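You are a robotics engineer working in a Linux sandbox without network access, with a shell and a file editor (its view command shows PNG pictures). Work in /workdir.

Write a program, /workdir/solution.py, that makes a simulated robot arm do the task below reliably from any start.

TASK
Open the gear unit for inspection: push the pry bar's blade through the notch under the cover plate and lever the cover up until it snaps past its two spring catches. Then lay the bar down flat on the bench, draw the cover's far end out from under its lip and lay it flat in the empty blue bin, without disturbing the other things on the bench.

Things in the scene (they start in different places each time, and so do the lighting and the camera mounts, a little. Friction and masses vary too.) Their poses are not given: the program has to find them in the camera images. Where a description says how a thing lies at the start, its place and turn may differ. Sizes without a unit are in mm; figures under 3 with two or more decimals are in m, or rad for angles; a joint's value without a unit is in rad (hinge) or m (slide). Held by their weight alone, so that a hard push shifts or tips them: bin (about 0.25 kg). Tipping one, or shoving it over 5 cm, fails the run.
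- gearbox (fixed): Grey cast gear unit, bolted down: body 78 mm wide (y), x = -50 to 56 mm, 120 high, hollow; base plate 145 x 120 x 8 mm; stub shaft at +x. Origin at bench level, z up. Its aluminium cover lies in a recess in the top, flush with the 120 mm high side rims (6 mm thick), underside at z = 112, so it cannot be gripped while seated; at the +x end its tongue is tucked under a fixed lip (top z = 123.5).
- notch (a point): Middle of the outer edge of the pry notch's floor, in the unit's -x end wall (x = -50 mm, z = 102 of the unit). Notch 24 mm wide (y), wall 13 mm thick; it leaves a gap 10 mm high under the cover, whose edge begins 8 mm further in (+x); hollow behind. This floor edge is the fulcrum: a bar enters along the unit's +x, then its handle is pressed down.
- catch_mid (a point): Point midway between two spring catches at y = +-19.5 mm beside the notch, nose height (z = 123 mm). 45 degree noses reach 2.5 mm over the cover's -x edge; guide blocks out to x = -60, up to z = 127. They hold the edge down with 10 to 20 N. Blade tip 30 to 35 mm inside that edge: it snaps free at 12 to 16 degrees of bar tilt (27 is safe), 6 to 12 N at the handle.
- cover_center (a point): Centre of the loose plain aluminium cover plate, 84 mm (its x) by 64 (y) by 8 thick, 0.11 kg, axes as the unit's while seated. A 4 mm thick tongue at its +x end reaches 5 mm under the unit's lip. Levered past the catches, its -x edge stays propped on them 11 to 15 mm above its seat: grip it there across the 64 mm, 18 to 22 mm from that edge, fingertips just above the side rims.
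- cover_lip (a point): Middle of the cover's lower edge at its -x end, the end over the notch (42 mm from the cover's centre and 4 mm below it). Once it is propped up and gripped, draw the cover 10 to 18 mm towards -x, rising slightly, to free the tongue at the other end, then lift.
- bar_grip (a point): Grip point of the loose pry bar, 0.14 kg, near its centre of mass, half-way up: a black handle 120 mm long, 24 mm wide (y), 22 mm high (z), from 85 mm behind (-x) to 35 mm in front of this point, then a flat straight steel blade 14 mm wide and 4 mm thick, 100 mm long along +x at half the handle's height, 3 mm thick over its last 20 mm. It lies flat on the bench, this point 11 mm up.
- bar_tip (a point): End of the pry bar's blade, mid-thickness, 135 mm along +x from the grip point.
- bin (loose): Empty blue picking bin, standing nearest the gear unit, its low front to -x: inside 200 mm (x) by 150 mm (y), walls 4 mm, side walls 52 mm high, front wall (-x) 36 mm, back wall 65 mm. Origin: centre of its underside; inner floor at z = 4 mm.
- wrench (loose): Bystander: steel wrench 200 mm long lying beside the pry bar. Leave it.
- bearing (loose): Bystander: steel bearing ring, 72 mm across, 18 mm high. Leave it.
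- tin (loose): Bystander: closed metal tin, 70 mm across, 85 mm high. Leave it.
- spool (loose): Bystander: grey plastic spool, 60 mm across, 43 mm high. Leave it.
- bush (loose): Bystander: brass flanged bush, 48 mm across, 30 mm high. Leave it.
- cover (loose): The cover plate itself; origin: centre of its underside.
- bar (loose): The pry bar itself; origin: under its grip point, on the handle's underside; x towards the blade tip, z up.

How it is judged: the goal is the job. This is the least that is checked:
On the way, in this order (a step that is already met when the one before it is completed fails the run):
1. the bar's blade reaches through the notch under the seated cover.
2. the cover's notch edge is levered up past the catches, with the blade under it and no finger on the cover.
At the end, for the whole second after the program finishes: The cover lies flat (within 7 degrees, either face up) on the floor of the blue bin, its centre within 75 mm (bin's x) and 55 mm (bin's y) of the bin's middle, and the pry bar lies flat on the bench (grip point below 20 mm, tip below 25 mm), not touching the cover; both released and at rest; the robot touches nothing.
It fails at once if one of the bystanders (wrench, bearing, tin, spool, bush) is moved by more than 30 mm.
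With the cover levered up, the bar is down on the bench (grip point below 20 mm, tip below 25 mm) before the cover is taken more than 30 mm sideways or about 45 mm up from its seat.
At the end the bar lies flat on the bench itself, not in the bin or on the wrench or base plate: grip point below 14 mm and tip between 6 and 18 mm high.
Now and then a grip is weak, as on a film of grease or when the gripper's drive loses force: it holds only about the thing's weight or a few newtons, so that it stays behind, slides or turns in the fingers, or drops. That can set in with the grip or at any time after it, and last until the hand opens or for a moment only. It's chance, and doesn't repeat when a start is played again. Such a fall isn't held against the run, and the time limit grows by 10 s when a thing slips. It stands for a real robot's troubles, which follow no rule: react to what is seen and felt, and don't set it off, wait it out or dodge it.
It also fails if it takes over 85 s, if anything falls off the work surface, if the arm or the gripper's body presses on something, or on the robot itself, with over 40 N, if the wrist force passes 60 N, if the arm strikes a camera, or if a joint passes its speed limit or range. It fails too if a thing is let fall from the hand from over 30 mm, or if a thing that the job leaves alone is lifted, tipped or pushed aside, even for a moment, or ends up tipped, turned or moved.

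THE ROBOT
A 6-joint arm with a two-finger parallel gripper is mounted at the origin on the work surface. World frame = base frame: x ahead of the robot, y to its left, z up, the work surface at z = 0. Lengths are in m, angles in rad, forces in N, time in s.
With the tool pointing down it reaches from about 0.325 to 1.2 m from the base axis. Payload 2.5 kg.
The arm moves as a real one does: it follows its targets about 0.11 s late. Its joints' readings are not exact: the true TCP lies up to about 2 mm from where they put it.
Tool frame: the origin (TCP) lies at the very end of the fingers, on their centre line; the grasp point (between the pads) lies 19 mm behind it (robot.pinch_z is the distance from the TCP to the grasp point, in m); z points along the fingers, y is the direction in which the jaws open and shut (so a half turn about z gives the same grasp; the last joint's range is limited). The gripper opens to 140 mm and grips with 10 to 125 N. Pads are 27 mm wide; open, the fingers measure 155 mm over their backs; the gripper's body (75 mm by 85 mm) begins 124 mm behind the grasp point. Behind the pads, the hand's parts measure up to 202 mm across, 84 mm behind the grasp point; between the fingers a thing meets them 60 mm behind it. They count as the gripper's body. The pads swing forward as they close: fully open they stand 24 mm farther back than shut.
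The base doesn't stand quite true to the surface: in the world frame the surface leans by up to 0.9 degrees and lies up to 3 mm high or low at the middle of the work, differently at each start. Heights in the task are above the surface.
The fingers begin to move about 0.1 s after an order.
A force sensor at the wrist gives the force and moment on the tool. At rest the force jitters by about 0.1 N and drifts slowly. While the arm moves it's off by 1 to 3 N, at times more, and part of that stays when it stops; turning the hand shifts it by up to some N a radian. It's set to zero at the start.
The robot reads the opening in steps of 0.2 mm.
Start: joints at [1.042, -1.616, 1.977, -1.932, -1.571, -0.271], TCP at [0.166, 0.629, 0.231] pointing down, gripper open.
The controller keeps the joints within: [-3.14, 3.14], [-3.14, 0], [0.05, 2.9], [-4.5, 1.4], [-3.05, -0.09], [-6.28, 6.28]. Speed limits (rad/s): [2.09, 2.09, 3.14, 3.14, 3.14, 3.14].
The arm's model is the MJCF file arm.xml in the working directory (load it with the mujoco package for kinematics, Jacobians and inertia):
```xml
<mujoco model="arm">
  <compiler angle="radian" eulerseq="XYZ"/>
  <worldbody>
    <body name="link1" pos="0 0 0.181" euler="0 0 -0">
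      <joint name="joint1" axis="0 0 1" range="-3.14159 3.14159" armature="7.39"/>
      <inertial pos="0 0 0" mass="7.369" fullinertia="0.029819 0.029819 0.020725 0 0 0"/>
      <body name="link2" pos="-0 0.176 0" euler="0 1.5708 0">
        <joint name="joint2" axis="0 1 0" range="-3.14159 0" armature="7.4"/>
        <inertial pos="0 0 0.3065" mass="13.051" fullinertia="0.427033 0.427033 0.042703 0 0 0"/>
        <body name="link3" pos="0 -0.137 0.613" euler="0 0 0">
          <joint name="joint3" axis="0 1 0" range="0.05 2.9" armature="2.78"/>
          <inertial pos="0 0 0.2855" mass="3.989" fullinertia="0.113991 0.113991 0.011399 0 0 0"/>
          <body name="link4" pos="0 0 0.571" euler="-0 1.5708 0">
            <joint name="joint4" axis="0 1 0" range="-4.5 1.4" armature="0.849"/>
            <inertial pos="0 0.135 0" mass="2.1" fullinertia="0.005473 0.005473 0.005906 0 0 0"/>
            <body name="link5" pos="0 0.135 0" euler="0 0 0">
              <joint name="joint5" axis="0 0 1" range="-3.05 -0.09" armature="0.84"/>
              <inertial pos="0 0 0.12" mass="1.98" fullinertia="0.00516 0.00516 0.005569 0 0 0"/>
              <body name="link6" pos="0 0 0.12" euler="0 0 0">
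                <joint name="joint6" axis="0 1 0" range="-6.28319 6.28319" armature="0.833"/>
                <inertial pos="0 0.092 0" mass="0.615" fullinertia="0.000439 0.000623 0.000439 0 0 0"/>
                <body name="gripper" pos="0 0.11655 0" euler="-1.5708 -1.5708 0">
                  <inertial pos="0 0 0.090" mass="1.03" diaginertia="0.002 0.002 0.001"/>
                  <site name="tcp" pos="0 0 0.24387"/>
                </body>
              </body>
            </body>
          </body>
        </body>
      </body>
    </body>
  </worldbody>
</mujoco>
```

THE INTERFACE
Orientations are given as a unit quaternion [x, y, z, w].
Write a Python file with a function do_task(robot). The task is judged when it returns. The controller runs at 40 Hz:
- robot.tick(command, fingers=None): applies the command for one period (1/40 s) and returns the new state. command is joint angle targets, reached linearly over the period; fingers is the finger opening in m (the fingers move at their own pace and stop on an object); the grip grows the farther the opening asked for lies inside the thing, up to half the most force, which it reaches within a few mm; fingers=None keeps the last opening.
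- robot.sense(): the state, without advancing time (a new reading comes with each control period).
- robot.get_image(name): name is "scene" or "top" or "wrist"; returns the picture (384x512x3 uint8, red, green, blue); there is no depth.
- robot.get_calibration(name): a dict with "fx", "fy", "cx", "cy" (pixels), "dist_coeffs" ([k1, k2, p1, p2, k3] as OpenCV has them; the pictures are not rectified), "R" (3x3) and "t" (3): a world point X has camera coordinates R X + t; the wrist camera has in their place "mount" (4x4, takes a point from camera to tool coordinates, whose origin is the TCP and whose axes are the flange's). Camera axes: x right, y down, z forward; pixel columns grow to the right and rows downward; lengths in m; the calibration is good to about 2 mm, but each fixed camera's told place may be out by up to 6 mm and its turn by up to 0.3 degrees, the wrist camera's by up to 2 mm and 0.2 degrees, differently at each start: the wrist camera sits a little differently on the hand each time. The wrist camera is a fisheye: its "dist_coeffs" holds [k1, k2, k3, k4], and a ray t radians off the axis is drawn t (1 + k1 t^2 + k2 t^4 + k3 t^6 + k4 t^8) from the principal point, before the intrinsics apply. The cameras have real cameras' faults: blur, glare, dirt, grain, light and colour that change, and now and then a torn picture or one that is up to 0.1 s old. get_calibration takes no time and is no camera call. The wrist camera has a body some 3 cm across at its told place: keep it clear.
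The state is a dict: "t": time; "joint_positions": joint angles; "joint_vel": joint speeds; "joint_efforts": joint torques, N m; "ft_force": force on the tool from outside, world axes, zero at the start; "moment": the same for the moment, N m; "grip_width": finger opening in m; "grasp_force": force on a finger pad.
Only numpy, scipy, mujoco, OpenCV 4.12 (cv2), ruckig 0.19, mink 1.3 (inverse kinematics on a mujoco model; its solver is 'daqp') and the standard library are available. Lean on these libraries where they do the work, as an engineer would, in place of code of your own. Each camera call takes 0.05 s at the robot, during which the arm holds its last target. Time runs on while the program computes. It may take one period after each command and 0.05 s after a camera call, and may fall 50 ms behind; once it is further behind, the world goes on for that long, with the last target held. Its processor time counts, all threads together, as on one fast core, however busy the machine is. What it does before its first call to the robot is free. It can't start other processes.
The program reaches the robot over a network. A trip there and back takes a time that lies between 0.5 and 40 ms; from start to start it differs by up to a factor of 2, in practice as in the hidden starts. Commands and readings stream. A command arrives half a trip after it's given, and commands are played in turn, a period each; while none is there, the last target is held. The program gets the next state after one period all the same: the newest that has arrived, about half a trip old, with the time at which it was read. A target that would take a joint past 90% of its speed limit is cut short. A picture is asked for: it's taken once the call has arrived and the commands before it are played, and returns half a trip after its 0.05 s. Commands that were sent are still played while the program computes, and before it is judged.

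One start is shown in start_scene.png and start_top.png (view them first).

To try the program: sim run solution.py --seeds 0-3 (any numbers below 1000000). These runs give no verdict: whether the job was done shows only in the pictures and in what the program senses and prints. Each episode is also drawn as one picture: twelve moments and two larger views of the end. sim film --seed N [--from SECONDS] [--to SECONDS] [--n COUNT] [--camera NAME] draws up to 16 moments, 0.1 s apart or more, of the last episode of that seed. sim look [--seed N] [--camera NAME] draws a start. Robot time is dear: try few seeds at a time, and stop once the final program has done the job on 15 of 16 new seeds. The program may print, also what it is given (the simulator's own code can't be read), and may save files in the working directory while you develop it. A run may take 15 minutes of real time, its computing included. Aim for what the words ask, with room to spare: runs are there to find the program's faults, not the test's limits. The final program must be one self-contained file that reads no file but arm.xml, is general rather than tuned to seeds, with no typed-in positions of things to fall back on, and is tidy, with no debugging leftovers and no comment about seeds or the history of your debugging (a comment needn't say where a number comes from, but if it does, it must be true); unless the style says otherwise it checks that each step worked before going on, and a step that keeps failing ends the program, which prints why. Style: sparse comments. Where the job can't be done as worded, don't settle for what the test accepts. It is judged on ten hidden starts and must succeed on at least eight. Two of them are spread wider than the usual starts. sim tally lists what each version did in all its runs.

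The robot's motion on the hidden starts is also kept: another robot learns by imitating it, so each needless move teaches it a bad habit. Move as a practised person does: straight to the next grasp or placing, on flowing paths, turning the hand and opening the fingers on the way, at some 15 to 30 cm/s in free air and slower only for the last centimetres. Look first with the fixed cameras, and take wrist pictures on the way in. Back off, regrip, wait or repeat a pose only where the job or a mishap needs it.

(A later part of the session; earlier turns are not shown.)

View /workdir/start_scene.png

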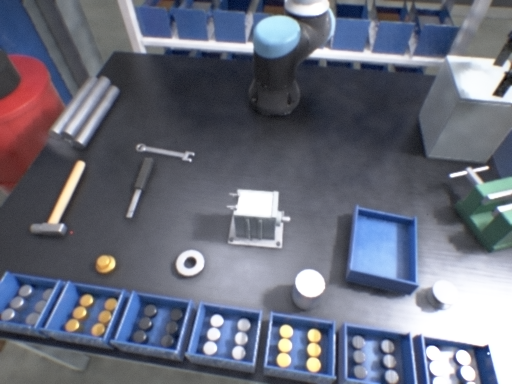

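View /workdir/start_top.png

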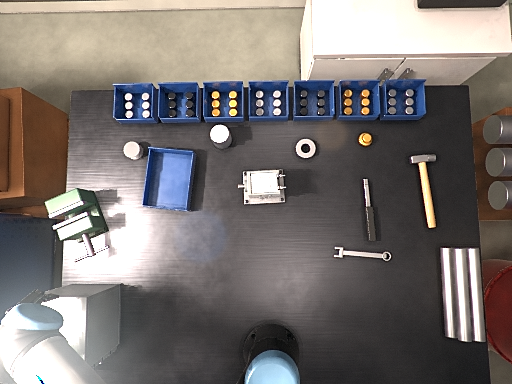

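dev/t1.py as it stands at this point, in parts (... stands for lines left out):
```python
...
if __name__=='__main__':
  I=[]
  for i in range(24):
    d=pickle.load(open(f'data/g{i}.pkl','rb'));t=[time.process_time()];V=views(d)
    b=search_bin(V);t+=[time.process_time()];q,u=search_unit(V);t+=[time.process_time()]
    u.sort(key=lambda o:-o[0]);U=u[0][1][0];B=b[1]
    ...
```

```bash
cd /workdir; cp solution.py dev/proto.py; cat > solution.py <<'E'
"""Pry open the gear unit, lay the bar on the bench and put the cover in the blue bin."""

import cv2
import mink
import mujoco
import numpy as np
import ruckig
from scipy.spatial.transform import Rotation

cv2.setNumThreads(1)
MM = 1e-3


class Failure(Exception):
    """The job cannot go on."""


class Mishap(Exception):
    """A step went wrong and may be tried again."""


# Geometry. A pose is (x, y, z, yaw, pitch, roll); positive pitch dips the +x end.

def frame(pose):
    pose = np.r_[pose, np.zeros(6 - len(pose))]
    T = np.eye(4)
    T[:3, :3] = Rotation.from_euler("ZYX", pose[3:]).as_matrix()
    T[:3, 3] = pose[:3]
    return T


def pose_of(T, near_yaw=0.0):
    yaw, pitch, roll = Rotation.from_matrix(T[:3, :3]).as_euler("ZYX")
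    return np.r_[T[:3, 3], near_yaw + (yaw - near_yaw + np.pi) % (2 * np.pi) - np.pi, pitch, roll]


def local(x=0.0, y=0.0, z=0.0, pitch=0.0, yaw=0.0):
    """Transform from a shift in mm and turns in degrees."""
    return frame([x * MM, y * MM, z * MM, np.radians(yaw), np.radians(pitch)])


def inv(T):
    return np.linalg.inv(T)


def apply(T, points):
    return points @ T[:3, :3].T + T[:3, 3]


def level(T):
    return frame(pose_of(T)[:4])


def at_height(T, z):
    T = T.copy()
    T[2, 3] = z
    return T


def apart(A, B):
    """Distance between two frames as seen from above."""
    return np.linalg.norm(A[:2, 3] - B[:2, 3])


def pitch_of(T):
    return np.degrees(pose_of(T)[4])


def spread(x, y, z, yaw, pitch=0.5, roll=0.5):
    """Pose uncertainty from mm and degrees."""
    return np.r_[np.multiply([x, y, z], MM), np.radians([yaw, pitch, roll])]


# Pictures

class View:
    """A picture, the camera that took it, and (frame, low, high) boxes that block its sight."""

    def __init__(self, image, calibration, world_from_camera, blinds=()):
        self.rgb = image.astype(np.float32)
        self.grey = cv2.GaussianBlur(cv2.cvtColor(self.rgb, cv2.COLOR_RGB2GRAY), (0, 0), 0.6)
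        self.cal = calibration
        self.centre = world_from_camera[:3, 3]
        self.from_world = inv(world_from_camera)
        self.blinds = list(blinds)

    def project(self, points):
        c, k = self.cal, self.cal["dist_coeffs"]
        x, y, z = np.moveaxis(apply(self.from_world, points), -1, 0)
        if "mount" in c:
            r = np.hypot(x, y) + 1e-12
            t = np.arctan2(r, z)
            s = t * np.polyval(np.r_[k[::-1], 1], t * t) / r
            u, v = x * s, y * s
        else:
            x, y = x / z, y / z
            r2 = x * x + y * y
            s = 1 + r2 * (k[0] + r2 * (k[1] + r2 * k[4]))
            u = x * s + 2 * k[2] * x * y + k[3] * (r2 + 2 * x * x)
            v = y * s + 2 * k[3] * x * y + k[2] * (r2 + 2 * y * y)
        return np.stack([u * c["fx"] + c["cx"], v * c["fy"] + c["cy"]], -1)

    def sees(self, points, boxes):
        pixels = self.project(points)
        seen = np.all((pixels > 3) & (pixels < np.array(self.grey.shape[::-1]) - 4), -1)
        for T, low, high in boxes + self.blinds:
            to_box = inv(T)
            eye = apply(to_box, self.centre)
            rays = apply(to_box, points) - eye + 1e-12
            a, b = (np.multiply(low, MM) - eye) / rays, (np.multiply(high, MM) - eye) / rays
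            enter, leave = np.minimum(a, b).max(-1), np.maximum(a, b).min(-1)
            seen &= ~((enter < leave) & (enter < 0.995) & (leave > 0))
        return seen


def sample(image, pixels):
    flat = pixels.astype(np.float32).reshape(len(pixels), -1, 2)
    values = cv2.remap(image, flat, None, cv2.INTER_LINEAR, borderMode=cv2.BORDER_REPLICATE)
    return values.reshape(pixels.shape[:-1])


def brightness(view):
    return np.log(view.grey + 12)


def blueness(view):
    return np.log(view.rgb[..., 2] + 12) - np.log(view.rgb[..., 0] + 12)


def soft(contrast, scale=0.2):
    return contrast / (np.abs(contrast) + scale)


# Edge models, in mm, and their fit to pictures

BRIGHT_LEFT, EITHER, DARK_LINE, BRIGHT_LINE = range(4)


class Model:
    """Level edges (from, to, height, kind, part), cut into short pieces, and solid boxes."""

    def __init__(self, edges, boxes=(), piece=16):
        pieces, kinds, parts = [], [], []
        for a, b, z, kind, part in edges:
            n = max(1, round(np.linalg.norm(np.subtract(b, a)) / piece))
            along = (np.arange(n)[:, None] + np.linspace(0.12, 0.88, 7)) / n
            pieces.append(np.r_[a, z] + along[..., None] * np.r_[np.subtract(b, a), 0])
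            kinds += [kind] * n
            parts += [part] * n
        self.points = np.concatenate(pieces) * MM
        self.kinds, self.parts = np.array(kinds), np.array(parts)
        self.boxes = boxes

    def solids(self, T):
        return [(T, low, high) for low, high in self.boxes]


def both_sides(x0, x1, y, z, kind, part):
    return [((x0, -y), (x1, -y), z, kind, part), ((x1, y), (x0, y), z, kind, part)]


def outline(half_x, half_y):
    corners = [(-half_x, -half_y), (half_x, -half_y), (half_x, half_y), (-half_x, half_y)]
    return list(zip(corners, corners[1:] + corners[:1]))


def turns(step, span=360):
    return np.radians(np.arange(0, span, step))


def bar_model(blade_kind):
    return Model(
        both_sides(41, 135, 7.2, 12.8, blade_kind, "blade")
        + both_sides(-83, 33, 10.3, 22, EITHER, "handle")
        + [((135, -7), (135, 7), 12.5, blade_kind, "tip"),
           ((35, 7), (35, -7), 13, BRIGHT_LEFT, "neck"),
           ((-83, 10), (-83, -10), 22, EITHER, "butt")],
        [((-84, -12, 0), (34, 12, 19)), ((35, -8, 9), (137, 8, 12))], piece=24)


BAR = bar_model(BRIGHT_LEFT)
CARRIED_BAR = bar_model(EITHER)

HOUSING_EDGES = (
    both_sides(-50, 43, 39, 120, BRIGHT_LEFT, "rim")
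    + both_sides(-69.5, 75.5, 60, 8, BRIGHT_LEFT, "base")
    + both_sides(76, 90, 8, 65, BRIGHT_LEFT, "shaft")
    + [((-50, 39), (-50, 29), 120, BRIGHT_LEFT, "end"),
       ((-50, -29), (-50, -39), 120, BRIGHT_LEFT, "end"),
       ((56, -39), (56, 39), 123.5, BRIGHT_LEFT, "lip"),
       ((-69.5, 60), (-69.5, -60), 8, BRIGHT_LEFT, "foot"),
       ((75.5, -60), (75.5, 60), 8, BRIGHT_LEFT, "foot"),
       ((-70, 19.5), (-58, 19.5), 125, BRIGHT_LINE, "catch"),
       ((-70, -19.5), (-58, -19.5), 125, BRIGHT_LINE, "catch")])
SEATED_EDGES = (
    both_sides(-40, 41, 32.5, 120, DARK_LINE, "seam")
    + [((-42, 13), (-42, -13), 120, BRIGHT_LEFT, "end"), ((42.5, -32), (42.5, 32), 120, DARK_LINE, "lip")])
HOUSING = Model(HOUSING_EDGES, [((-50, -39, 8), (56, 39, 119))])
UNIT = Model(HOUSING_EDGES + SEATED_EDGES, HOUSING.boxes)

COVER = Model([((-42, -32), (42, -32), 8, BRIGHT_LEFT, "right"), ((42, 32), (-42, 32), 8, BRIGHT_LEFT, "left"),
               ((-42, 32), (-42, -32), 8, BRIGHT_LEFT, "near"), ((47, -30), (47, 30), 4, BRIGHT_LEFT, "far")])
COVER_END = Model([((-42, 30), (-42, -30), 8, EITHER, "top"), ((-42, 30), (-42, -30), 0, EITHER, "bottom")], piece=10)

RING = np.c_[np.cos(turns(30)), np.sin(turns(30))]
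TIN = Model([(a, b, 85, BRIGHT_LEFT, "lid") for a, b in zip(36 * RING, 36 * np.roll(RING, -1, 0))], piece=20)

NUDGES = [frame(1e-4 * row) for row in np.eye(6)]


class Profiles:
    """How strongly each visible piece of a model shows, at each pixel offset across it."""

    STEP = 0.5

    def __init__(self, view, model, T, reach):
        points = apply(T, model.points)
        seen = view.sees(points[:, [0, -1]], model.solids(T)).all(1)
        self.view, self.middles, self.parts = view, model.points[seen, 3], model.parts[seen]
        pixels = view.project(points)
        along = pixels[:, -1] - pixels[:, 0]
        normals = along[:, ::-1] * [1, -1] / (np.linalg.norm(along, axis=1, keepdims=True) + 1e-9)
        self.origins, self.normals = pixels[seen, 3], normals[seen]
        self.offsets = np.arange(-reach, reach + 0.1, self.STEP)
        wide = np.arange(-reach - 2, reach + 2.1, self.STEP)
        grey = sample(view.grey, pixels[:, :, None] + wide[:, None] * normals[:, None, None]).mean(1)
        step = grey[:, 6:-2] - grey[:, 2:-6]
        dip = np.minimum(grey[:, 7:-1], grey[:, 1:-7]) - grey[:, 4:-4]
        ridge = grey[:, 4:-4] - np.maximum(grey[:, 8:], grey[:, :-8])
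        response = np.choose(model.kinds[:, None], [step, np.abs(step), 3 * dip, ridge])
        self.strength = np.maximum(response / (cv2.blur(grey, (9, 1))[:, 4:-4] + 12), 0)[seen]

    def jacobian(self, T):
        """Change of each piece's offset with the six pose values, in the model's axes."""
        moved = [self.view.project(apply(T @ nudge, self.middles)) - self.origins for nudge in NUDGES]
        return np.sum(np.array(moved) * self.normals, -1).T / 1e-4

    def support(self, offsets):
        index = np.rint((offsets - self.offsets[0]) / self.STEP).astype(int).clip(0, len(self.offsets) - 1)
        return soft(self.strength, 0.1)[np.arange(len(self.strength)), index]

    def peaks(self):
        """Offset and weight of the best nearby match of each piece."""
        near = np.exp(-0.5 * (1.3 * self.offsets / self.offsets[-1]) ** 2)
        rows = np.arange(len(self.strength))
        k = (self.strength * near).argmax(1).clip(2, len(self.offsets) - 3)
        k += np.argmax([self.strength[rows, k + i] for i in (-1, 0, 1)], 0) - 1
        a, b, c = (self.strength[rows, k + i] for i in (-1, 0, 1))
        shift = np.clip((a - c) / np.minimum(2 * (a - 2 * b + c), -1e-6), -0.5, 0.5)
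        return self.offsets[k] + shift * self.STEP, soft(b, 0.1) * (b >= np.maximum(a, c))


def align(view, model, T, span):
    """Best match within span = (x, y, yaw), in mm and degrees, of frame T."""
    scale = view.cal["fx"] * MM / np.linalg.norm(view.centre - apply(T, model.points.mean((0, 1))))

    def steps(half, pixels_each):
        return np.linspace(-half, half, 2 * int(half * pixels_each + 1) + 1)

    for x, y, yaw in (span, (span[0], min(span[1], 2 / scale), span[2] / 3)):
        profiles = Profiles(view, model, T, np.ceil(scale * (max(x, y) + 2 * yaw)) + 1)
        if len(profiles.parts) < 4:
            break
        axes = steps(x, scale) * MM, steps(y, scale) * MM, np.radians(steps(yaw, 1.5 * scale))
        grid = np.stack(np.meshgrid(*axes), -1).reshape(-1, 3)
        _, part, counts = np.unique(profiles.parts, return_inverse=True, return_counts=True)
        scores = profiles.support(grid @ profiles.jacobian(T)[:, [0, 1, 3]].T) @ counts[part] ** -0.5
        dx, dy, turn = grid[scores.argmax()]
        T = T @ frame([dx, dy, 0, turn])
    return T


def refine(views, model, T, prior, sigma):
    """Robust least squares on the edges near frame T, drawn to frame prior within sigma."""
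    for reach in (2.5, 2, 1.5):
        profiles = [Profiles(view, model, T, reach) for view in views]
        found, weight = np.hstack([p.peaks() for p in profiles])
        J = np.vstack([p.jacobian(T) for p in profiles]) * sigma
        away = pose_of(inv(prior) @ T) / sigma
        trust = 1.0
        for _ in range(4):
            w = weight * trust / 0.4 ** 2
            step = np.linalg.solve(J.T @ (w[:, None] * J) + np.eye(6), J.T @ (w * found) - away)
            trust = 1 / (1 + ((J @ step - found) / 0.7) ** 2)
        T = T @ frame(step * sigma)
    return T


def fit(view, model, guess, span, sigma):
    return refine([view], model, align(view, model, guess, span), guess, sigma)


def evidence(view, model, T):
    """Support from 0 to 1 for each part of the model at frame T; 0 for a part out of sight."""
    profiles = Profiles(view, model, T, 1)
    support = soft(profiles.strength[:, 1:-1].max(1), 0.1)
    return {part: support[profiles.parts == part].mean() if part in profiles.parts else 0.0
            for part in np.unique(model.parts)}


def bar_score(view, T):
    shown = evidence(view, BAR, T)
    lines = np.array([np.linspace((42, 0, 13), (128, 0, 13), 16), np.linspace((-78, 0, 22), (28, 0, 22), 16)])
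    blade, handle = np.log(sample(view.grey, view.project(apply(T, lines * MM))) + 12)
    darker = soft(np.median(blade) - np.quantile(handle, 0.9))
    return (2 * (shown["blade"] + shown["handle"] + darker) + shown["tip"] + shown["neck"] + shown["butt"]) / 9


def carried_bar_score(view, T):
    shown = evidence(view, CARRIED_BAR, T)
    return (3 * shown["blade"] + shown["neck"] + shown["tip"]) / 5


def cover_score(view, T):
    return np.mean(list(evidence(view, COVER, T).values()))


def best(options):
    return max(options, key=lambda option: option[0])


# Search of the whole bench

CELL = 4 * MM
BORDER = 40
GRID_X = np.arange(0.18, 0.82, CELL)
GRID_Y = np.arange(-0.60, 0.60, CELL)


class Plan:
    """One channel of a view, redrawn from above for the plane at height z (mm)."""

    def __init__(self, view, channel, z, blur, stride=1):
        x, y = (g[0] + CELL * np.arange(-BORDER, len(g) + BORDER) for g in (GRID_X, GRID_Y))
        points = np.stack(np.broadcast_arrays(x[:, None], y, z * MM), -1)
        self.map = cv2.GaussianBlur(sample(channel(view), view.project(points)), (0, 0), blur)
        self.stride = stride

    def at(self, yaw, *points):
        """Mean value at the given points (mm) of a thing with this yaw, for all its places."""
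        c, s, total = np.cos(yaw), np.sin(yaw), 0
        for x, y in points:
            i = BORDER + round((c * x - s * y) * MM / CELL)
            j = BORDER + round((s * x + c * y) * MM / CELL)
            total = total + self.map[i:i + len(GRID_X):self.stride, j:j + len(GRID_Y):self.stride]
        return total / len(points)

    def step(self, yaw, a, b, inset=7):
        """Contrast across the edge from a to b: its left side less its right."""
        left = np.array([a[1] - b[1], b[0] - a[0]]) * inset / np.linalg.norm(np.subtract(b, a))
        on = np.linspace(a, b, 7)[1::2]
        return soft(self.at(yaw, *(on + left)) - self.at(yaw, *(on - left)))


def best_places(score, yaws, stride=1, count=1, allowed=None):
    """The best (score, frame) pairs, at least 4 cm apart, of a score over yaw and place."""
    maps = np.array([score(yaw) for yaw in yaws])
    top, turn = maps.max(0), maps.argmax(0)
    x, y = np.meshgrid(GRID_X[::stride], GRID_Y[::stride], indexing="ij")
    if allowed is not None:
        top[~allowed(x, y)] = -np.inf
    found = []
    for _ in range(count):
        k = np.unravel_index(top.argmax(), top.shape)
        found.append((top[k], frame([x[k], y[k], 0, yaws[turn[k]]])))
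        top[np.hypot(x - x[k], y - y[k]) < 0.04] = -np.inf
    return found


def beyond(T, radius, x, y):
    return np.hypot(x - T[0, 3], y - T[1, 3]) > radius


def search_bin(views):
    plans = [Plan(view, blueness, 45, 1.2, 2) for view in views]

    def score(yaw):
        return np.mean([p.step(yaw, a, b, 10) for p in plans for a, b in outline(104, 79)], 0)

    quality, T = best_places(score, turns(7.5, 180), 2)[0]
    if quality < 0.25:
        raise Failure("the empty bin is not in sight")
    return T


def search_unit(views):
    plans = [[Plan(view, brightness, z, 0.9, 2) for z in (120, 8)] for view in views]

    def score(yaw):
        terms = []
        for top, base in plans:
            terms += [top.step(yaw, a, b) for a, b in outline(53, 39)]
            terms += [base.step(yaw, a, b) for a, b in outline(72.5, 60)]
            terms += [soft(top.at(yaw, (x, -18), (x, 18)) - top.at(yaw, (x, -110), (x, 110))) for x in (-20, 20)]
        return np.mean(terms, 0)

    options = []
    for _, T in best_places(score, turns(10, 180), 2, 2):
        for turn in (0, 180):
            guess = T @ local(yaw=turn) @ local(x=-3)
            fits = [fit(view, UNIT, guess, (12, 12, 10), spread(20, 20, 1, 20, 0.1, 0.1)) for view in views]
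            shown = [list(evidence(view, UNIT, U).values()) for view, U in zip(views, fits)]
            options.append((np.mean(shown), fits[0]))
    quality, T = best(options)
    if quality < 0.2:
        raise Failure("the gear unit is not in sight")
    return at_height(level(T), 0)


def search_tin(views, allowed):
    plans = [Plan(view, brightness, 85, 0.9, 2) for view in views]

    def score(yaw):
        return np.mean([soft(p.at(yaw, 26 * ray) - p.at(yaw, 44 * ray))
                        - soft(np.abs(p.at(yaw, 22 * ray) - p.at(yaw, (0, 0)))) for p in plans for ray in RING], 0)

    guess = best_places(score, [0], 2, 1, allowed)[0][1]
    return fit(views[0], TIN, guess, (10, 10, 0), spread(20, 20, 0.1, 0.1, 0.1, 0.1))


def rate_bar(views, guess, span):
    T = align(views[0], BAR, guess, span)
    return (bar_score(views[0], T) + bar_score(views[1], align(views[1], BAR, T, (12, 10, 1.5)))) / 2, T


def search_bar(views, allowed):
    """Rated frames at which the bar may lie on the bench."""
    blades = []
    for view, count in zip(views, (7, 3)):
        plan = Plan(view, brightness, 13, 0.6)

        def score(yaw):
            def strip(x, y):
                return plan.at(yaw, (x - 9, y), (x + 9, y))
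            middles = {x: strip(x, 0) for x in (-34, 0, 34)}
            narrow = [middle - np.maximum(strip(x, -14), strip(x, 14)) for x, middle in middles.items()]
            ends = sum(soft(middles[x] - strip(2 * x, 0)) for x in (-34, 34))
            return soft(np.minimum.reduce(narrow)) + ends / 4

        blades += [T for _, T in best_places(score, turns(7.5, 180), 1, count, allowed)]
    return [rate_bar(views, T @ local(yaw=turn) @ local(x=-85), (16, 14, 6)) for T in blades for turn in (0, 180)]


def search_cover(view, z, allowed):
    """Rated frames at which the cover may lie with its underside near height z (mm)."""
    plan = Plan(view, brightness, z + 8, 0.7)

    def score(yaw):
        sides = [plan.step(yaw, a, b, 5) for a, b in outline(44, 32)]
        return np.mean(sides, 0) + np.min(sides, 0)

    options = []
    for _, T in best_places(score, turns(7.5, 180), 1, 3, allowed):
        for turn in (0, 180):
            guess = T @ local(yaw=turn) @ local(x=-2, z=z)
            found = fit(view, COVER, guess, (8, 8, 6), spread(10, 10, 3, 10, 2, 2))
            options.append((cover_score(view, found), found))
    return options


def bench_clearance(views):
    """Distance (m) from each grid cell to the nearest outline that a fixed camera shows."""
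    clutter = False
    for view in views:
        plan = Plan(view, brightness, 5, 1.0).map
        detail = np.abs(plan - cv2.GaussianBlur(plan, (0, 0), 2.5))[BORDER:-BORDER, BORDER:-BORDER]
        clutter = clutter | (detail > max(5 * np.median(detail), 0.025))
    return cv2.distanceTransform(np.uint8(~clutter), cv2.DIST_L2, 5) * CELL


# The arm. The hand frame is the tool frame turned over: x to the camera's side, z up.

PERIOD = 1 / 40
FLIP = np.diag([1.0, -1, -1, 1])
FREE, NEAR, FEEL, CREEP = 0.28, 0.10, 0.016, 0.007
INNER_REACH = 0.38


def set_back(opening):
    """How far the fingertips stand behind the TCP at this opening, in mm."""
    return 100 * (1 - np.cos(np.arcsin(opening / 0.2 - 0.049)))


def hand_boxes(hand, opening):
    half = opening / 2 / MM
    return [(hand, (-15, half, 0), (15, half + 12, 60)), (hand, (-15, -half - 12, 0), (15, -half, 60)),
            (hand, (-19, half - 1, 55), (19, 110, 110)), (hand, (-19, -110, 55), (19, 1 - half, 110)),
            (hand, (-19, -110, 110), (19, 110, 200))]


class Leg:
    """A straight stretch of a move; its finger opening is asked for as it begins."""

    def __init__(self, goal, speed=FREE, opening=None, turn_rate=1.7):
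        self.goal, self.speed, self.opening, self.turn_rate = goal, speed, opening, turn_rate

    def progress(self, change):
        """Jerk-limited progress from 0 to 1 for each period, and the periods spent gaining speed."""
        rate = 1 / max(np.linalg.norm(change[:3]) / self.speed, np.linalg.norm(change[3:]) / self.turn_rate, 0.02)
        ramp = 0.1 + 1.4 * self.speed
        limits, path = ruckig.InputParameter(1), ruckig.Trajectory(1)
        limits.target_position, limits.max_velocity = [1.0], [rate]
        limits.max_acceleration, limits.max_jerk = [1.5 * rate / ramp], [4.5 * rate / ramp ** 2]
        ruckig.Ruckig(1).calculate(limits, path)
        times = np.arange(PERIOD, path.duration + PERIOD, PERIOD)
        return np.array([path.at_time(t)[0][0] for t in times]), int(min(ramp, path.duration / 2) / PERIOD)


class Arm:
    def __init__(self, robot):
        self.robot = robot
        self.kinematics = mink.Configuration(mujoco.MjModel.from_xml_path("arm.xml"))
        self.task = mink.FrameTask("tcp", "site", 1.0, 1.0)
        self.state = robot.sense()
        self.joints = np.array(self.state["joint_positions"])
        self.target = self.previous = self.hand()
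        self.opening = None
        self.forces = [self.state["ft_force"]] * 40

    def hand(self):
        self.kinematics.update(np.array(self.state["joint_positions"]))
        return self.kinematics.get_transform_frame_to_world("tcp", "site").as_matrix() @ FLIP

    def push(self, periods=12):
        """The present force less its mean over some periods a moment ago."""
        return np.mean(self.forces[-2:], 0) - np.mean(self.forces[-6 - periods:-6], 0)

    def holds(self, size):
        return size - 0.008 < self.state["grip_width"] < size + 0.003

    def holds_firmly(self, size):
        return self.holds(size) and self.state["grasp_force"] > 30

    def step(self, target=None):
        self.previous = self.target
        if target is not None:
            self.kinematics.update(self.joints)
            self.task.set_target(mink.SE3.from_matrix(target @ FLIP))
            for _ in range(2):
                self.kinematics.integrate_inplace(mink.solve_ik(self.kinematics, [self.task], 1.0, "daqp", 1e-9), 1.0)
            self.joints, self.target = self.kinematics.q.copy(), target
        self.state = self.robot.tick(self.joints, self.opening)
        self.forces.append(self.state["ft_force"])

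    def wait(self, periods):
        for _ in range(periods):
            self.step()

    def move(self, *legs, carried=np.eye(4), touch=None, abort=None):
        """Take frame `carried` (given in the hand frame) through overlapping legs.

        Returns "touch" or "abort" if that test ended the move: a touch at once, an abort by braking.
        """
        start = last = pose_of(self.target @ carried, self.joints[0] - self.joints[5])
        parts, end, ramp = [], 0, 0
        for leg in legs:
            goal = pose_of(leg.goal, last[3])
            if abs(goal[3]) > 5:
                goal[3] -= 2 * np.pi * np.sign(goal[3])
            progress, own_ramp = leg.progress(goal - last)
            begin = end - min(ramp, own_ramp)
            parts.append((begin, progress, goal - last, leg.opening))
            last, end, ramp = goal, begin + len(progress), own_ramp
        to_hand = inv(carried)
        for i in range(end + (4 if touch else 0)):
            pose = start.copy()
            for begin, progress, change, opening in parts:
                if i >= begin:
                    pose += change * progress[min(i - begin, len(progress) - 1)]
                if i == begin and opening is not None:
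                    self.opening = opening
            self.step(frame(pose) @ to_hand)
            if touch and touch():
                self.step(self.hand())
                return "touch"
            if abort and abort():
                self.brake()
                return "abort"
        return None

    def brake(self):
        drift = pose_of(inv(self.previous) @ self.target)
        for share in np.linspace(0.8, 0, 5):
            self.step(self.target @ frame(drift * share))

    def route(self, goal, opening=None, floor=0.145):
        """Legs to a goal in free air: up to the floor height first, and round the base."""
        here, legs = self.target, []
        if here[2, 3] < floor - 0.01 and apart(here, goal) > 0.04:
            here = at_height(here, floor)
            legs.append(Leg(here))
        a = pose_of(here)
        middle = (a + pose_of(goal, a[3])) / 2
        radius = np.hypot(*middle[:2])
        if radius < INNER_REACH and apart(here, goal) > 0.3:
            middle[:2] *= (INNER_REACH + 0.02) / radius
            legs.append(Leg(frame(middle), opening=opening))
        return legs + [Leg(goal, opening=opening)]

    def grip(self, size):
        self.opening = size - 0.012
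        for i in range(40):
            before = self.state["grip_width"]
            self.step()
            if i > 5 and abs(self.state["grip_width"] - before) < 0.3 * MM:
                break

    def release(self, opening):
        self.opening = opening
        self.wait(7)

    def fixed_views(self):
        views = []
        for name in ("top", "scene"):
            calibration = self.robot.get_calibration(name)
            from_world = np.vstack([np.c_[calibration["R"], calibration["t"]], [0, 0, 0, 1]])
            a, b, c = (self.robot.get_image(name) for _ in range(3))
            median = np.clip(a, np.minimum(b, c), np.maximum(b, c))
            views.append(View(median, calibration, inv(from_world)))
        return views

    def wrist_view(self, settle=True):
        for _ in range(12 if settle else 0):
            self.step()
            if np.linalg.norm(self.hand()[:3, 3] - self.target[:3, 3]) < 0.3 * MM:
                break
        image = self.robot.get_image("wrist")
        self.state = self.robot.sense()
        calibration, hand = self.robot.get_calibration("wrist"), self.hand()
        return View(image, calibration, hand @ FLIP @ calibration["mount"], hand_boxes(hand, self.state["grip_width"]))

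    def look(self, rate, enough, settle=True):
        """The first of up to three wrist pictures whose (score, ...) rating is enough, else the best."""
        ratings = []
        for _ in range(3):
            ratings.append(rate(self.wrist_view(settle)))
            if ratings[-1][0] >= enough:
                break
        return best(ratings)


# The job

ATTEMPTS = 5
HANDLE, COVER_WIDTH = 0.024, 0.064
BAR_OPENING, COVER_OPENING = 0.046, 0.075
TIP, BUTT = local(135, 0, 11), local(-85)
FULCRUM, HINGE = local(-50, 0, 102), local(42, 0, 112)
WALL_X, TIP_X, LEVER_TILT = -43.5, -9.5, 24


def hinged_cover(tilt):
    """The cover in the unit's frame, its notch end lifted by this many degrees."""
    return HINGE @ local(pitch=tilt) @ local(x=-42)


class Job:
    def __init__(self, robot):
        self.arm = Arm(robot)
        views = self.arm.fixed_views()
        self.bin = search_bin(views)
        self.unit = self.unit_from_above = self.notch = search_unit(views)
        self.tin = search_tin(views, self.open_bench)
        self.clearance = bench_clearance(views)
        self.bar = best(search_bar(views, self.open_bench))[1]
        self.swing = self.swing_past_tin()
        self.held = None
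        self.blade_in = self.cover_up = False
        self.unit_views = []

    def open_bench(self, x, y):
        return beyond(self.unit, 0.09, x, y) & beyond(self.bin, 0.12, x, y)

    def run(self):
        # The hand starts just over a cabinet, and the pads would swing into it if they closed there.
        start = self.arm.target @ local(z=45)
        away = pose_of(start)
        away += 0.25 * (pose_of(self.bar, away[3]) - away) * [1, 1, 0, 1, 0, 0]
        self.lead_in = [Leg(start), Leg(frame(away))]
        for _ in range(2):
            self.retry(self.pry, "prying")
            if self.retry(self.bin_cover, "moving the cover"):
                return
            print("the cover is back in its seat")
            self.cover_up = False
        raise Failure("the cover does not stay up")

    def retry(self, step, name):
        for attempt in range(ATTEMPTS):
            try:
                return step(attempt)
            except Mishap as mishap:
                print(f"{self.arm.state['t']:.1f} s, {name}: {mishap}")
        raise Failure(f"{name} went wrong {ATTEMPTS} times")

    # The bar

    def swing_past_tin(self):
        """The smallest yaw of the bar in the notch, in degrees, at which handle and fingers pass the tin."""
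        rooms = []
        for swing in sorted(range(-22, 23), key=abs):
            x, y = (inv(self.unit @ local(WALL_X, yaw=swing)) @ self.tin)[:2, 3] / MM
            rooms.append((np.hypot(x - np.clip(x, -270, -55), y) - 35, swing))
            if rooms[-1][0] > 27:
                break
        room, swing = best(rooms)
        if room < 13:
            raise Failure("the tin stands where the bar's handle has to go down")
        return swing

    def bar_in_notch(self, unit, tip_x=TIP_X, lift=0.0, tilt=0.0):
        """The bar with its blade `lift` mm over the notch floor, tilted about the fulcrum."""
        tilted = unit @ FULCRUM @ local(pitch=-tilt) @ inv(FULCRUM)
        return tilted @ local(WALL_X, yaw=self.swing) @ local(tip_x - WALL_X, 0, 104 + lift) @ inv(TIP)

    def lodged_bars(self, unit):
        """Where the bar comes to rest if let go with its blade in the notch."""
        for tip_x in range(-45, -4, 5):
            inside = tip_x + 50
            tilt = np.arcsin(93 / (220 - inside))
            if inside > 14 and not self.cover_up:
                tilt = min(tilt, np.arcsin(6.5 / inside))
            yield self.bar_in_notch(unit, tip_x, tilt=np.degrees(tilt))

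    def bar_weak(self):
        return not self.arm.holds_firmly(HANDLE)

    def bar_lost(self):
        return not self.arm.holds(HANDLE)

    def pry(self, attempt):
        if self.held is not None and self.bar_lost():
            self.held = None
            if apart(self.arm.target, self.bar) > 0.03:
                self.bar = None
        if self.held is not None and not self.blade_in:
            self.lay_bar(careful=True)
            if self.cover_up:
                return
        if self.bar is None:
            self.find_bar()
            if self.cover_up and not self.blade_in and self.clear_of_unit(self.bar):
                return
        if self.held is None:
            self.pick_bar()
        if not self.cover_up:
            if not self.blade_in:
                self.enter_notch()
            self.lever()
        self.lay_bar()

    def find_bar(self):
        self.arm.move(*self.arm.route(level(self.unit) @ local(130, 0, 230), BAR_OPENING))
        views = self.arm.fixed_views()
        lodged = best([rate_bar(views, T, (5, 4, 2)) for T in self.lodged_bars(self.unit_from_above)])
        quality, T = best(search_bar(views, self.open_bench) + [lodged])
        if quality < 0.5:
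            raise Mishap("the bar is not in sight")
        self.bar, self.blade_in = T, T is lodged[1]

    def pick_bar(self):
        arm, guess = self.arm, self.bar
        hover = guess @ local(-25, 0, 130)
        arm.move(*self.lead_in, *([Leg(hover, opening=BAR_OPENING)] if self.lead_in else arm.route(hover, BAR_OPENING)))
        self.lead_in = []

        def rate(view):
            if self.blade_in:
                fits = [fit(view, CARRIED_BAR, T, (4, 5, 3), spread(3, 3, 1.5, 3, 1, 0.1)) for T in self.lodged_bars(self.unit)]
                return best([(np.mean(list(evidence(view, CARRIED_BAR, T).values())), T) for T in fits])
            T = fit(view, BAR, at_height(level(guess), 0), (16, 14, 5), spread(15, 15, 3, 5, 0.4, 0.1))
            return bar_score(view, T), T

        quality, bar = arm.look(rate, 0.4)
        if quality < 0.35:
            self.bar = None
            raise Mishap("the bar is not where it was thought to be")
        self.bar = bar = bar if self.blade_in else level(bar)
        grasp = bar @ local(z=5.5)
        if arm.move(Leg(grasp @ local(z=30)), Leg(grasp, NEAR), touch=lambda: np.linalg.norm(arm.push()) > 10):
            arm.move(Leg(arm.target @ local(z=3), NEAR))
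        self.grip_bar()
        hand = arm.hand()
        expected = hand @ frame(pose_of(inv(hand) @ bar) * [1, 0, 1, 0, 1, 0])
        seen = fit(arm.wrist_view(False), BAR, expected, (2, 3, 1), spread(2, 2, 1.5, 1, 0.4, 0.1))
        self.held = inv(hand) @ seen
        if self.blade_in:
            self.notch = self.unit

    def grip_bar(self):
        for _ in range(3):
            self.arm.grip(HANDLE)
            if not self.bar_weak():
                return
            self.arm.release(BAR_OPENING)
        self.held = None
        raise Mishap("no firm grip on the bar")

    def enter_notch(self):
        """Look at the notch, then slant the tip down onto its floor to learn the floor's height."""
        arm = self.arm
        over_notch = self.bar_in_notch(self.unit, -48, 81) @ local(pitch=-12) @ inv(self.held)
        if arm.move(*arm.route(over_notch), abort=self.bar_weak):
            raise Mishap("the grip on the bar gave way")

        def rate(view):
            expected = arm.hand() @ self.held
            bar = refine([view], CARRIED_BAR, expected, expected, spread(1, 1, 0.5, 0.5, 0.5, 0.1))
            in_place = carried_bar_score(view, bar)
            view.blinds += BAR.solids(bar)
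            unit = fit(view, UNIT, at_height(level(self.unit), 0), (14, 14, 4), spread(15, 15, 3, 5))
            shown = evidence(view, UNIT, unit)
            return min(in_place, np.mean([shown[part] for part in ("base", "foot", "end", "rim")])), in_place, unit, view

        quality, in_place, unit, view = arm.look(rate, 0.3)
        print("DBG look",round(quality,2),round(in_place,2))
        if in_place < 0.25:
            raise Mishap("the bar has moved in the fingers")
        if quality < 0.25:
            raise Mishap("the notch is not in sight")
        self.unit, self.unit_views = unit, [view]

        def tip():
            return (inv(unit) @ arm.hand() @ self.held @ TIP)[:3, 3] / MM

        def touched():
            return np.linalg.norm(arm.push()) > (2.2 if tip()[2] < 112.5 else 7)

        # A swung blade passes under a catch rod, so it has to come down farther out.
        way_in = [(-58, 19, FREE)] if abs(self.swing) < 9 else [(-82, 25, FREE), (-68, 10, NEAR)]
        way_in += [(-49, 6, 0.05), (-36, -7, FEEL)]
        end = arm.move(*[Leg(self.bar_in_notch(unit, x, lift), speed) for x, lift, speed in way_in],
                       carried=self.held, touch=touched, abort=self.bar_weak)
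        along, _, up = arm.push() @ unit[:3, :3]
        error = tip()[2] - 102.7
        print("DBG touch",end,tip().round(1),round(along,1),round(up,1))
        if end != "touch" or up < abs(along) or abs(error) > 8:
            if not self.bar_lost():
                arm.move(Leg(arm.target @ local(-40, 0, 5), NEAR))
            raise Mishap("the tip did not find the notch floor")
        # A wrong height came from a wrong range along the camera's slanting line of sight.
        self.notch = unit @ local(-0.35 * error, 0, error)
        self.blade_in = True

    def pivot(self):
        """The place on the blade that lies on the fulcrum, in the bar's frame."""
        return inv(self.bar_in_notch(np.eye(4))) @ FULCRUM

    def lever(self):
        arm, pivot = self.arm, self.pivot()
        rest = arm.push() - arm.forces[-1]

        def leg(speed, turn_rate=0.5, **where):
            return Leg(self.bar_in_notch(self.notch, **where) @ pivot, speed, turn_rate=turn_rate)

        def jammed():
            along, _, up = (arm.forces[-1] + rest) @ self.notch[:3, :3]
            return along < -14 or abs(up) > 35

        tip_x = (inv(self.notch) @ arm.target @ self.held @ TIP)[0, 3] / MM
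        legs = [leg(0.04, tip_x=tip_x + 1, lift=2.2), leg(0.03, tip_x=tip_x + 7, lift=2.2), leg(0.07, lift=2.0)]
        if pitch_of(arm.target @ self.held) < -4 and tip_x > TIP_X - 4:
            legs = []
        legs.append(leg(0.15, 0.38, lift=0.3, tilt=LEVER_TILT))
        end = arm.move(*legs, carried=self.held @ pivot, touch=jammed, abort=self.bar_weak)
        tilt = -pitch_of(arm.target @ self.held)
        self.bar = level(arm.target)
        if self.bar_lost():
            self.bar = self.held = None
            self.cover_up = tilt > 18
            raise Mishap("the bar fell from the fingers")

        def rate(view):
            bar = arm.hand() @ self.held
            in_place = carried_bar_score(view, refine([view], CARRIED_BAR, bar, bar, spread(1, 1, 1, 0.5, 1, 0.1)))
            shown = [evidence(view, COVER_END, self.unit @ hinged_cover(angle)) for angle in np.arange(6, 15, 0.4)]
            view.blinds += BAR.solids(bar)
            return max(min(end.values()) for end in shown), in_place, view

        raised, in_place, view = arm.look(rate, 0.3)
        print("DBG lever",end,round(raised,2),round(in_place,2))
        self.cover_up = tilt > 12 and raised > 0.3
        if self.cover_up:
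            self.unit_views.append(view)
            return
        self.regrip_in_notch(end)

    def regrip_in_notch(self, end):
        """After a lever stroke that left the cover seated, take a fresh hold of the bar."""
        arm, pivot = self.arm, self.pivot()
        bar = arm.target @ self.held
        tip_x = (inv(self.notch) @ bar @ TIP)[0, 3] / MM
        if end == "touch" or tip_x < -25:
            arm.move(*self.way_out(), carried=self.held @ pivot, abort=self.bar_lost)
            self.blade_in = False
            raise Mishap("the blade did not get in under the cover")
        resting = min(self.lodged_bars(self.notch), key=lambda T: apart(T, bar))
        arm.move(Leg(resting @ pivot, NEAR, turn_rate=0.5), carried=self.held @ pivot)
        arm.release(0.038)
        self.bar, self.held = resting, None
        raise Mishap("the bar slipped and the cover is still seated")

    def way_out(self):
        """Legs of the pivot that draw the blade out of the notch."""
        tilt = 10 if self.cover_up else 2
        return [Leg(self.bar_in_notch(self.notch, tip_x, 1.8, tilt) @ self.pivot(), speed, turn_rate=0.7)
                for tip_x, speed in ((TIP_X, NEAR), (-88, 0.16))]

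    def clear_of_unit(self, bar):
        ends = apply(inv(self.unit) @ bar, np.linspace((-85, 0, 0), (35, 0, 0), 7) * MM) / MM
        return np.all((np.abs(ends[:, 0] - 3) > 86) | (np.abs(ends[:, 1]) > 73))

    def free_spot(self, near):
        """The bare place for the bar, on the notch's side of the unit, that is closest to frame near."""
        probes = np.array([(x, 0, 0) for x in range(-85, 136, 20)] + [(0, -26, 0), (0, 26, 0)]) * MM
        shifts = np.stack(np.meshgrid(*[np.arange(-0.24, 0.241, 0.01)] * 2, [0]), -1).reshape(-1, 3)
        here = pose_of(near)
        options = [(-apart(near, self.home) - 0.12 * abs(pose_of(self.home, here[3])[3] - here[3]), self.home)]
        for turn in (0, -15, 15, -30, 30):
            T = near @ local(yaw=turn)
            points, grips = apply(T, probes) + shifts[:, None], T[:3, 3] + shifts
            i, j = (np.rint((points[..., k] - g[0]) / CELL).astype(int) for k, g in enumerate((GRID_X, GRID_Y)))
            inside = (i >= 0) & (i < len(GRID_X)) & (j >= 0) & (j < len(GRID_Y))
            free = inside & (self.clearance[i * inside, j * inside] > 0.026)
            free &= apply(inv(self.unit), points)[..., 0] < -0.09
            free = free.all(1) & (np.hypot(*grips.T[:2]) > INNER_REACH) & beyond(self.tin, 0.1, *grips.T[:2])
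            cost = np.where(free, np.linalg.norm(shifts, axis=1) + 0.12 * abs(np.radians(turn)), np.inf)
            options.append((-cost.min(), frame(shifts[cost.argmin()]) @ T))
        return best(options)[1]

    def relocate_held_bar(self):
        view, hand = self.arm.wrist_view(), self.arm.hand()
        guesses = [hand @ self.held @ local(0, 0, 11 + sunk, pitch) @ local(z=-11)
                   for pitch in sorted(range(-40, 50, 5), key=abs) for sunk in (0, -8, 12)]
        fits = [align(view, CARRIED_BAR, T, (20, 1, 0.5)) for T in guesses]
        quality, T = best([(carried_bar_score(view, T) - 0.001 * rank, T) for rank, T in enumerate(fits)])
        if quality > 0.25:
            self.held = inv(hand) @ T

    def lay_bar(self, careful=False):
        """Set the bar down butt first: that contact is soft, while a flat one is very stiff."""
        arm, pivot, legs = self.arm, self.pivot(), []
        if careful:
            self.relocate_held_bar()
        bar = arm.target @ self.held
        if self.blade_in:
            legs = self.way_out()
            bar = legs[-1].goal @ inv(pivot)
        spot = self.free_spot(at_height(level(bar), self.notch[2, 3]))
        tilt = np.clip(-4, pitch_of(self.held) - 25, pitch_of(self.held) + 25)

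        def leg(height, speed):
            low_end = BUTT if tilt < 0 else TIP
            return Leg(spot @ local(low_end[0, 3] / MM, 0, height, tilt) @ inv(low_end) @ pivot, speed)

        def height():
            return apply(arm.hand() @ self.held, np.array([BUTT[:3, 3], TIP[:3, 3]]))[:, 2].min() - spot[2, 3]

        if apart(bar, spot) > 0.045:
            legs.append(leg(115 if apart(self.tin, spot) < 0.3 else 70, FREE))
        legs += [leg(16, NEAR), leg(-10, CREEP)] if careful else [leg(8, FREE), leg(-7, FEEL)]
        end = arm.move(*legs, carried=self.held @ pivot, abort=self.bar_lost,
                       touch=lambda: arm.push(30)[2] > (3.5 if height() < 0.012 else 12))
        self.blade_in = False
        print("DBG lay",end,round(height()*1e3,1),round(apart(bar,spot),3))
        if end == "abort":
            self.bar = self.held = None
            raise Mishap("the bar fell from the fingers")
        if height() > 0.02:
            arm.move(Leg(arm.target @ local(-15, 0, 10), NEAR))
            raise Mishap("the bar met something on its way down")
        arm.release(BAR_OPENING)
        self.bar, self.held = level(arm.hand() @ self.held), None

    # The cover

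    def cover_lost(self):
        return not self.arm.holds(COVER_WIDTH)

    def bin_cover(self, attempt):
        """Move the cover into the bin; False if it turns out to be seated."""
        cover = self.view_propped_cover() if attempt == 0 else self.find_cover()
        if cover is None:
            return False
        if self.in_bin(cover):
            return True
        self.place_cover(self.take_cover(cover))
        return True

    def in_bin(self, cover):
        x, y, z = (inv(self.bin) @ cover)[:3, 3] / MM
        return abs(x) < 72 and abs(y) < 52 and z < 14 and cover[2, 2] > np.cos(np.radians(5))

    def view_propped_cover(self):
        self.arm.move(*self.arm.route(self.unit @ local(-22, 0, 172), COVER_OPENING))
        views = self.unit_views + [self.arm.wrist_view()]
        self.unit = refine(views, HOUSING, self.unit, self.unit, spread(2, 2, 2, 1))
        return self.unit @ hinged_cover(9)

    def find_cover(self):
        """Where the cover lies after a mishap, or None if it is seated."""
        arm, unit = self.arm, self.unit
        yaw = pose_of(unit)[3]
        stations = [level(unit) @ local(-55, 0, 240), frame([*self.bin[:2, 3], 0, yaw]) @ local(-110, 0, 260)]
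        for station in sorted(stations, key=lambda T: apart(T @ local(x=50), arm.target)):
            arm.move(*arm.route(station, 0.11))
            view = arm.wrist_view()
            options = search_cover(view, 2, lambda x, y: beyond(unit, 0.07, x, y) & ~beyond(station, 0.35, x, y))
            options += search_cover(view, 120, lambda x, y: ~beyond(unit, 0.07, x, y))
            quality, cover = best(options)
            print("DBG cover",round(quality,2),(pose_of(inv(unit)@cover)*[1e3,1e3,1e3,57,57,57]).round(1))
            if quality > 0.45:
                return cover
        raise Mishap("the cover is not in sight")

    def take_cover(self, cover):
        """Grip the cover and return its frame in the hand."""
        arm = self.arm
        on_unit = cover[2, 3] > 0.08
        if (inv(self.unit) @ cover)[0, 0] < 0:
            cover = cover @ local(yaw=180)
        tips = (self.unit @ local(-22, 0, 123.2))[2, 3]
        grasp = at_height(level(cover @ local(x=-22)), tips - set_back(COVER_WIDTH) * MM)
        legs = [] if apart(arm.target, grasp) < 0.008 else [Leg(grasp @ local(z=35), opening=COVER_OPENING)]
        if arm.move(*legs, Leg(grasp, NEAR), touch=lambda: arm.push()[2] > 8):
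            arm.move(Leg(arm.target @ local(z=2.5), NEAR))
        for _ in range(3):
            arm.grip(COVER_WIDTH)
            if arm.holds_firmly(COVER_WIDTH):
                return inv(arm.target) @ cover
            empty = self.cover_lost()
            arm.release(COVER_OPENING)
            if empty:
                break
        raise Mishap("no firm grip on the cover")

    def place_cover(self, held):
        arm = self.arm
        cover = arm.target @ held
        far_end = local(42)
        tongue = cover @ far_end
        spot = frame([*self.bin[:2, 3], self.unit[2, 3] + 4 * MM, pose_of(cover)[3]])

        def over_spot(height):
            return spot @ local(42, 0, height, 5)

        # The edge is raised off the catches first, or it would drag them along.
        legs = [Leg(tongue @ local(-1, 0, 0, 3), 0.04, turn_rate=0.25), Leg(tongue @ local(-14, 0, 0.5, 3.5), 0.05)]
        legs.append(Leg(at_height(legs[-1].goal, 0.155)))
        legs += [Leg(over_spot(125)), Leg(over_spot(75))]
        end = arm.move(*legs, carried=held @ far_end, abort=self.cover_lost,
                       touch=lambda: np.linalg.norm(arm.push()) > 25)
        if end:
            arm.release(COVER_OPENING)
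            raise Mishap("the cover stuck" if end == "touch" else "the cover left the fingers")

        def rate(view):
            T = arm.hand() @ held
            shown = evidence(view, COVER, fit(view, COVER, T, (4, 3, 1), spread(3, 2, 2, 1, 2, 1)))
            return [min(shown["left"], shown["right"], shown["far"])]
        q=arm.look(rate,.3,False)[0]
        print("DBG inhand",q)

        def height():
            return (arm.hand() @ held @ far_end)[2, 3] - spot[2, 3]

        end = arm.move(Leg(over_spot(8), 0.2), Leg(over_spot(-6), 0.013), carried=held @ far_end, abort=self.cover_lost,
                       touch=lambda: arm.push(30)[2] > (2.5 if height() < 0.009 else 10))
        print("DBG place",end,round(height()*1e3,1))
        arm.release(0.084)
        arm.move(Leg(level(arm.target) @ local(z=90)))

        def lying(view):
            T = fit(view, COVER, spot, (14, 10, 8), spread(15, 15, 4, 10, 1.5, 1.5))
            return cover_score(view, T), T

        quality, cover = arm.look(lying, 0.35)
        print("DBG lying",round(quality,2),(pose_of(inv(spot)@cover)*[1e3,1e3,1e3,57,57,57]).round(1))
        if quality < 0.35 or not self.in_bin(cover):
            raise Mishap("the cover does not lie flat where it was put")


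def do_task(robot):
    try:
        Job(robot).run()
        print("done: the cover lies in the bin and the bar on the bench")
    except Failure as failure:
        print(f"stopped: {failure}")
E
python - <<'E'
s=open('/workdir/solution.py').read()
s=s.replace("        self.bar = best(search_bar(views, self.open_bench))[1]\n","        self.bar = self.home = best(search_bar(views, self.open_bench))[1]\n")
s=s.replace("        self.bar = bar = bar if self.blade_in else level(bar)\n","        if not self.blade_in:\n            self.home = bar = level(bar)\n        self.bar = bar\n")
open('/workdir/solution.py','w').write(s)
E
cat > dev/t4.py <<'E'
import sys,pickle,time;sys.path.insert(0,'.')
from solution import *
class R:
    def __init__(s,d):s.d=d;s.n=0
    def sense(s):return s.d['s']
    def get_calibration(s,n):return s.d['cal'][n]
    def get_image(s,n):s.n+=1;return s.d['im'][n][s.n%3]
I=[]
for i in range(24):
    d=pickle.load(open(f'data/g{i}.pkl','rb'));t=time.process_time();j=Job(R(d));t=time.process_time()-t
    near=at_height(level(j.way_out()[-1].goal@inv(j.pivot())),0);sp=j.free_spot(near);V=j.arm.fixed_views()
    o=sorted(search_bar(V,j.open_bench),key=lambda x:-x[0]);o2=[x[0] for x in o if apart(x[1],j.bar)>.02]
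    print(i,'%.2fs'%t,j.swing,'spot %.3f'%apart(near,sp),sp is j.home,'bar %.2f %.2f'%(o[0][0],o2[0]),np.degrees(pose_of(j.unit)[3]).round())
    im=np.ascontiguousarray(d['im']['top'][0][...,::-1])
    x,y=np.nonzero(j.clearance==0);u=V[0].project(np.c_[GRID_X[x],GRID_Y[y],x*0]).round().astype(int);u=u[(u[:,0]<512)&(u[:,1]<384)];im[u[:,1],u[:,0]]=im[u[:,1],u[:,0]]*.4+np.array([0,120,120])
    for m,T,c in((BAR,sp,(0,255,0)),(BAR,j.bar,(0,0,255)),(TIN,j.tin,(255,0,255))):
        for a,b in V[0].project(apply(T,m.points[:,[0,-1]])):cv2.line(im,tuple(np.int32(a*16)),tuple(np.int32(b*16)),c,1,cv2.LINE_AA,4)
    I.append(im[100:290,100:440])
cv2.imwrite('/tmp/a.png',np.vstack([np.hstack(I[i:i+4]) for i in range(0,24,4)]))
E
OMP_NUM_THREADS=1 python dev/t4.py
```

View /tmp/a.png

```text
0 1.13s 0 spot 0.010 False bar 0.78 0.65 69.0
1 1.05s 0 spot 0.161 False bar 0.76 0.66 94.0
2 1.66s 0 spot 0.036 False bar 0.78 0.58 72.0
3 1.34s -19 spot 0.057 False bar 0.67 0.54 109.0
4 1.66s 0 spot 0.112 False bar 0.81 0.64 72.0
5 1.44s 0 spot 0.150 False bar 0.76 0.64 81.0
6 1.54s 0 spot 0.050 False bar 0.76 0.64 85.0
7 1.44s 0 spot 0.032 False bar 0.74 0.64 102.0
8 1.78s 0 spot 0.030 False bar 0.80 0.71 78.0
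9 1.50s 0 spot 0.010 False bar 0.72 0.63 102.0
10 1.31s 0 spot 0.081 False bar 0.73 0.64 76.0
11 1.05s 0 spot 0.028 False bar 0.77 0.58 75.0
12 1.64s 0 spot 0.040 False bar 0.70 0.47 70.0
13 1.36s -18 spot 0.067 False bar 0.73 0.65 106.0
14 1.58s 0 spot 0.060 False bar 0.75 0.63 80.0
15 1.75s 0 spot 0.022 False bar 0.76 0.69 71.0
16 1.42s 0 spot 0.030 False bar 0.71 0.60 84.0
17 1.38s 0 spot 0.081 False bar 0.73 0.64 72.0
18 1.78s 0 spot 0.112 False bar 0.76 0.65 85.0
19 1.66s 0 spot 0.022 False bar 0.67 0.61 72.0
20 1.69s 0 spot 0.063 False bar 0.78 0.63 91.0
21 1.58s 0 spot 0.050 False bar 0.72 0.58 73.0
22 1.46s 0 spot 0.061 False bar 0.75 0.64 74.0
23 1.74s 0 spot 0.058 False bar 0.76 0.59 97.0
```

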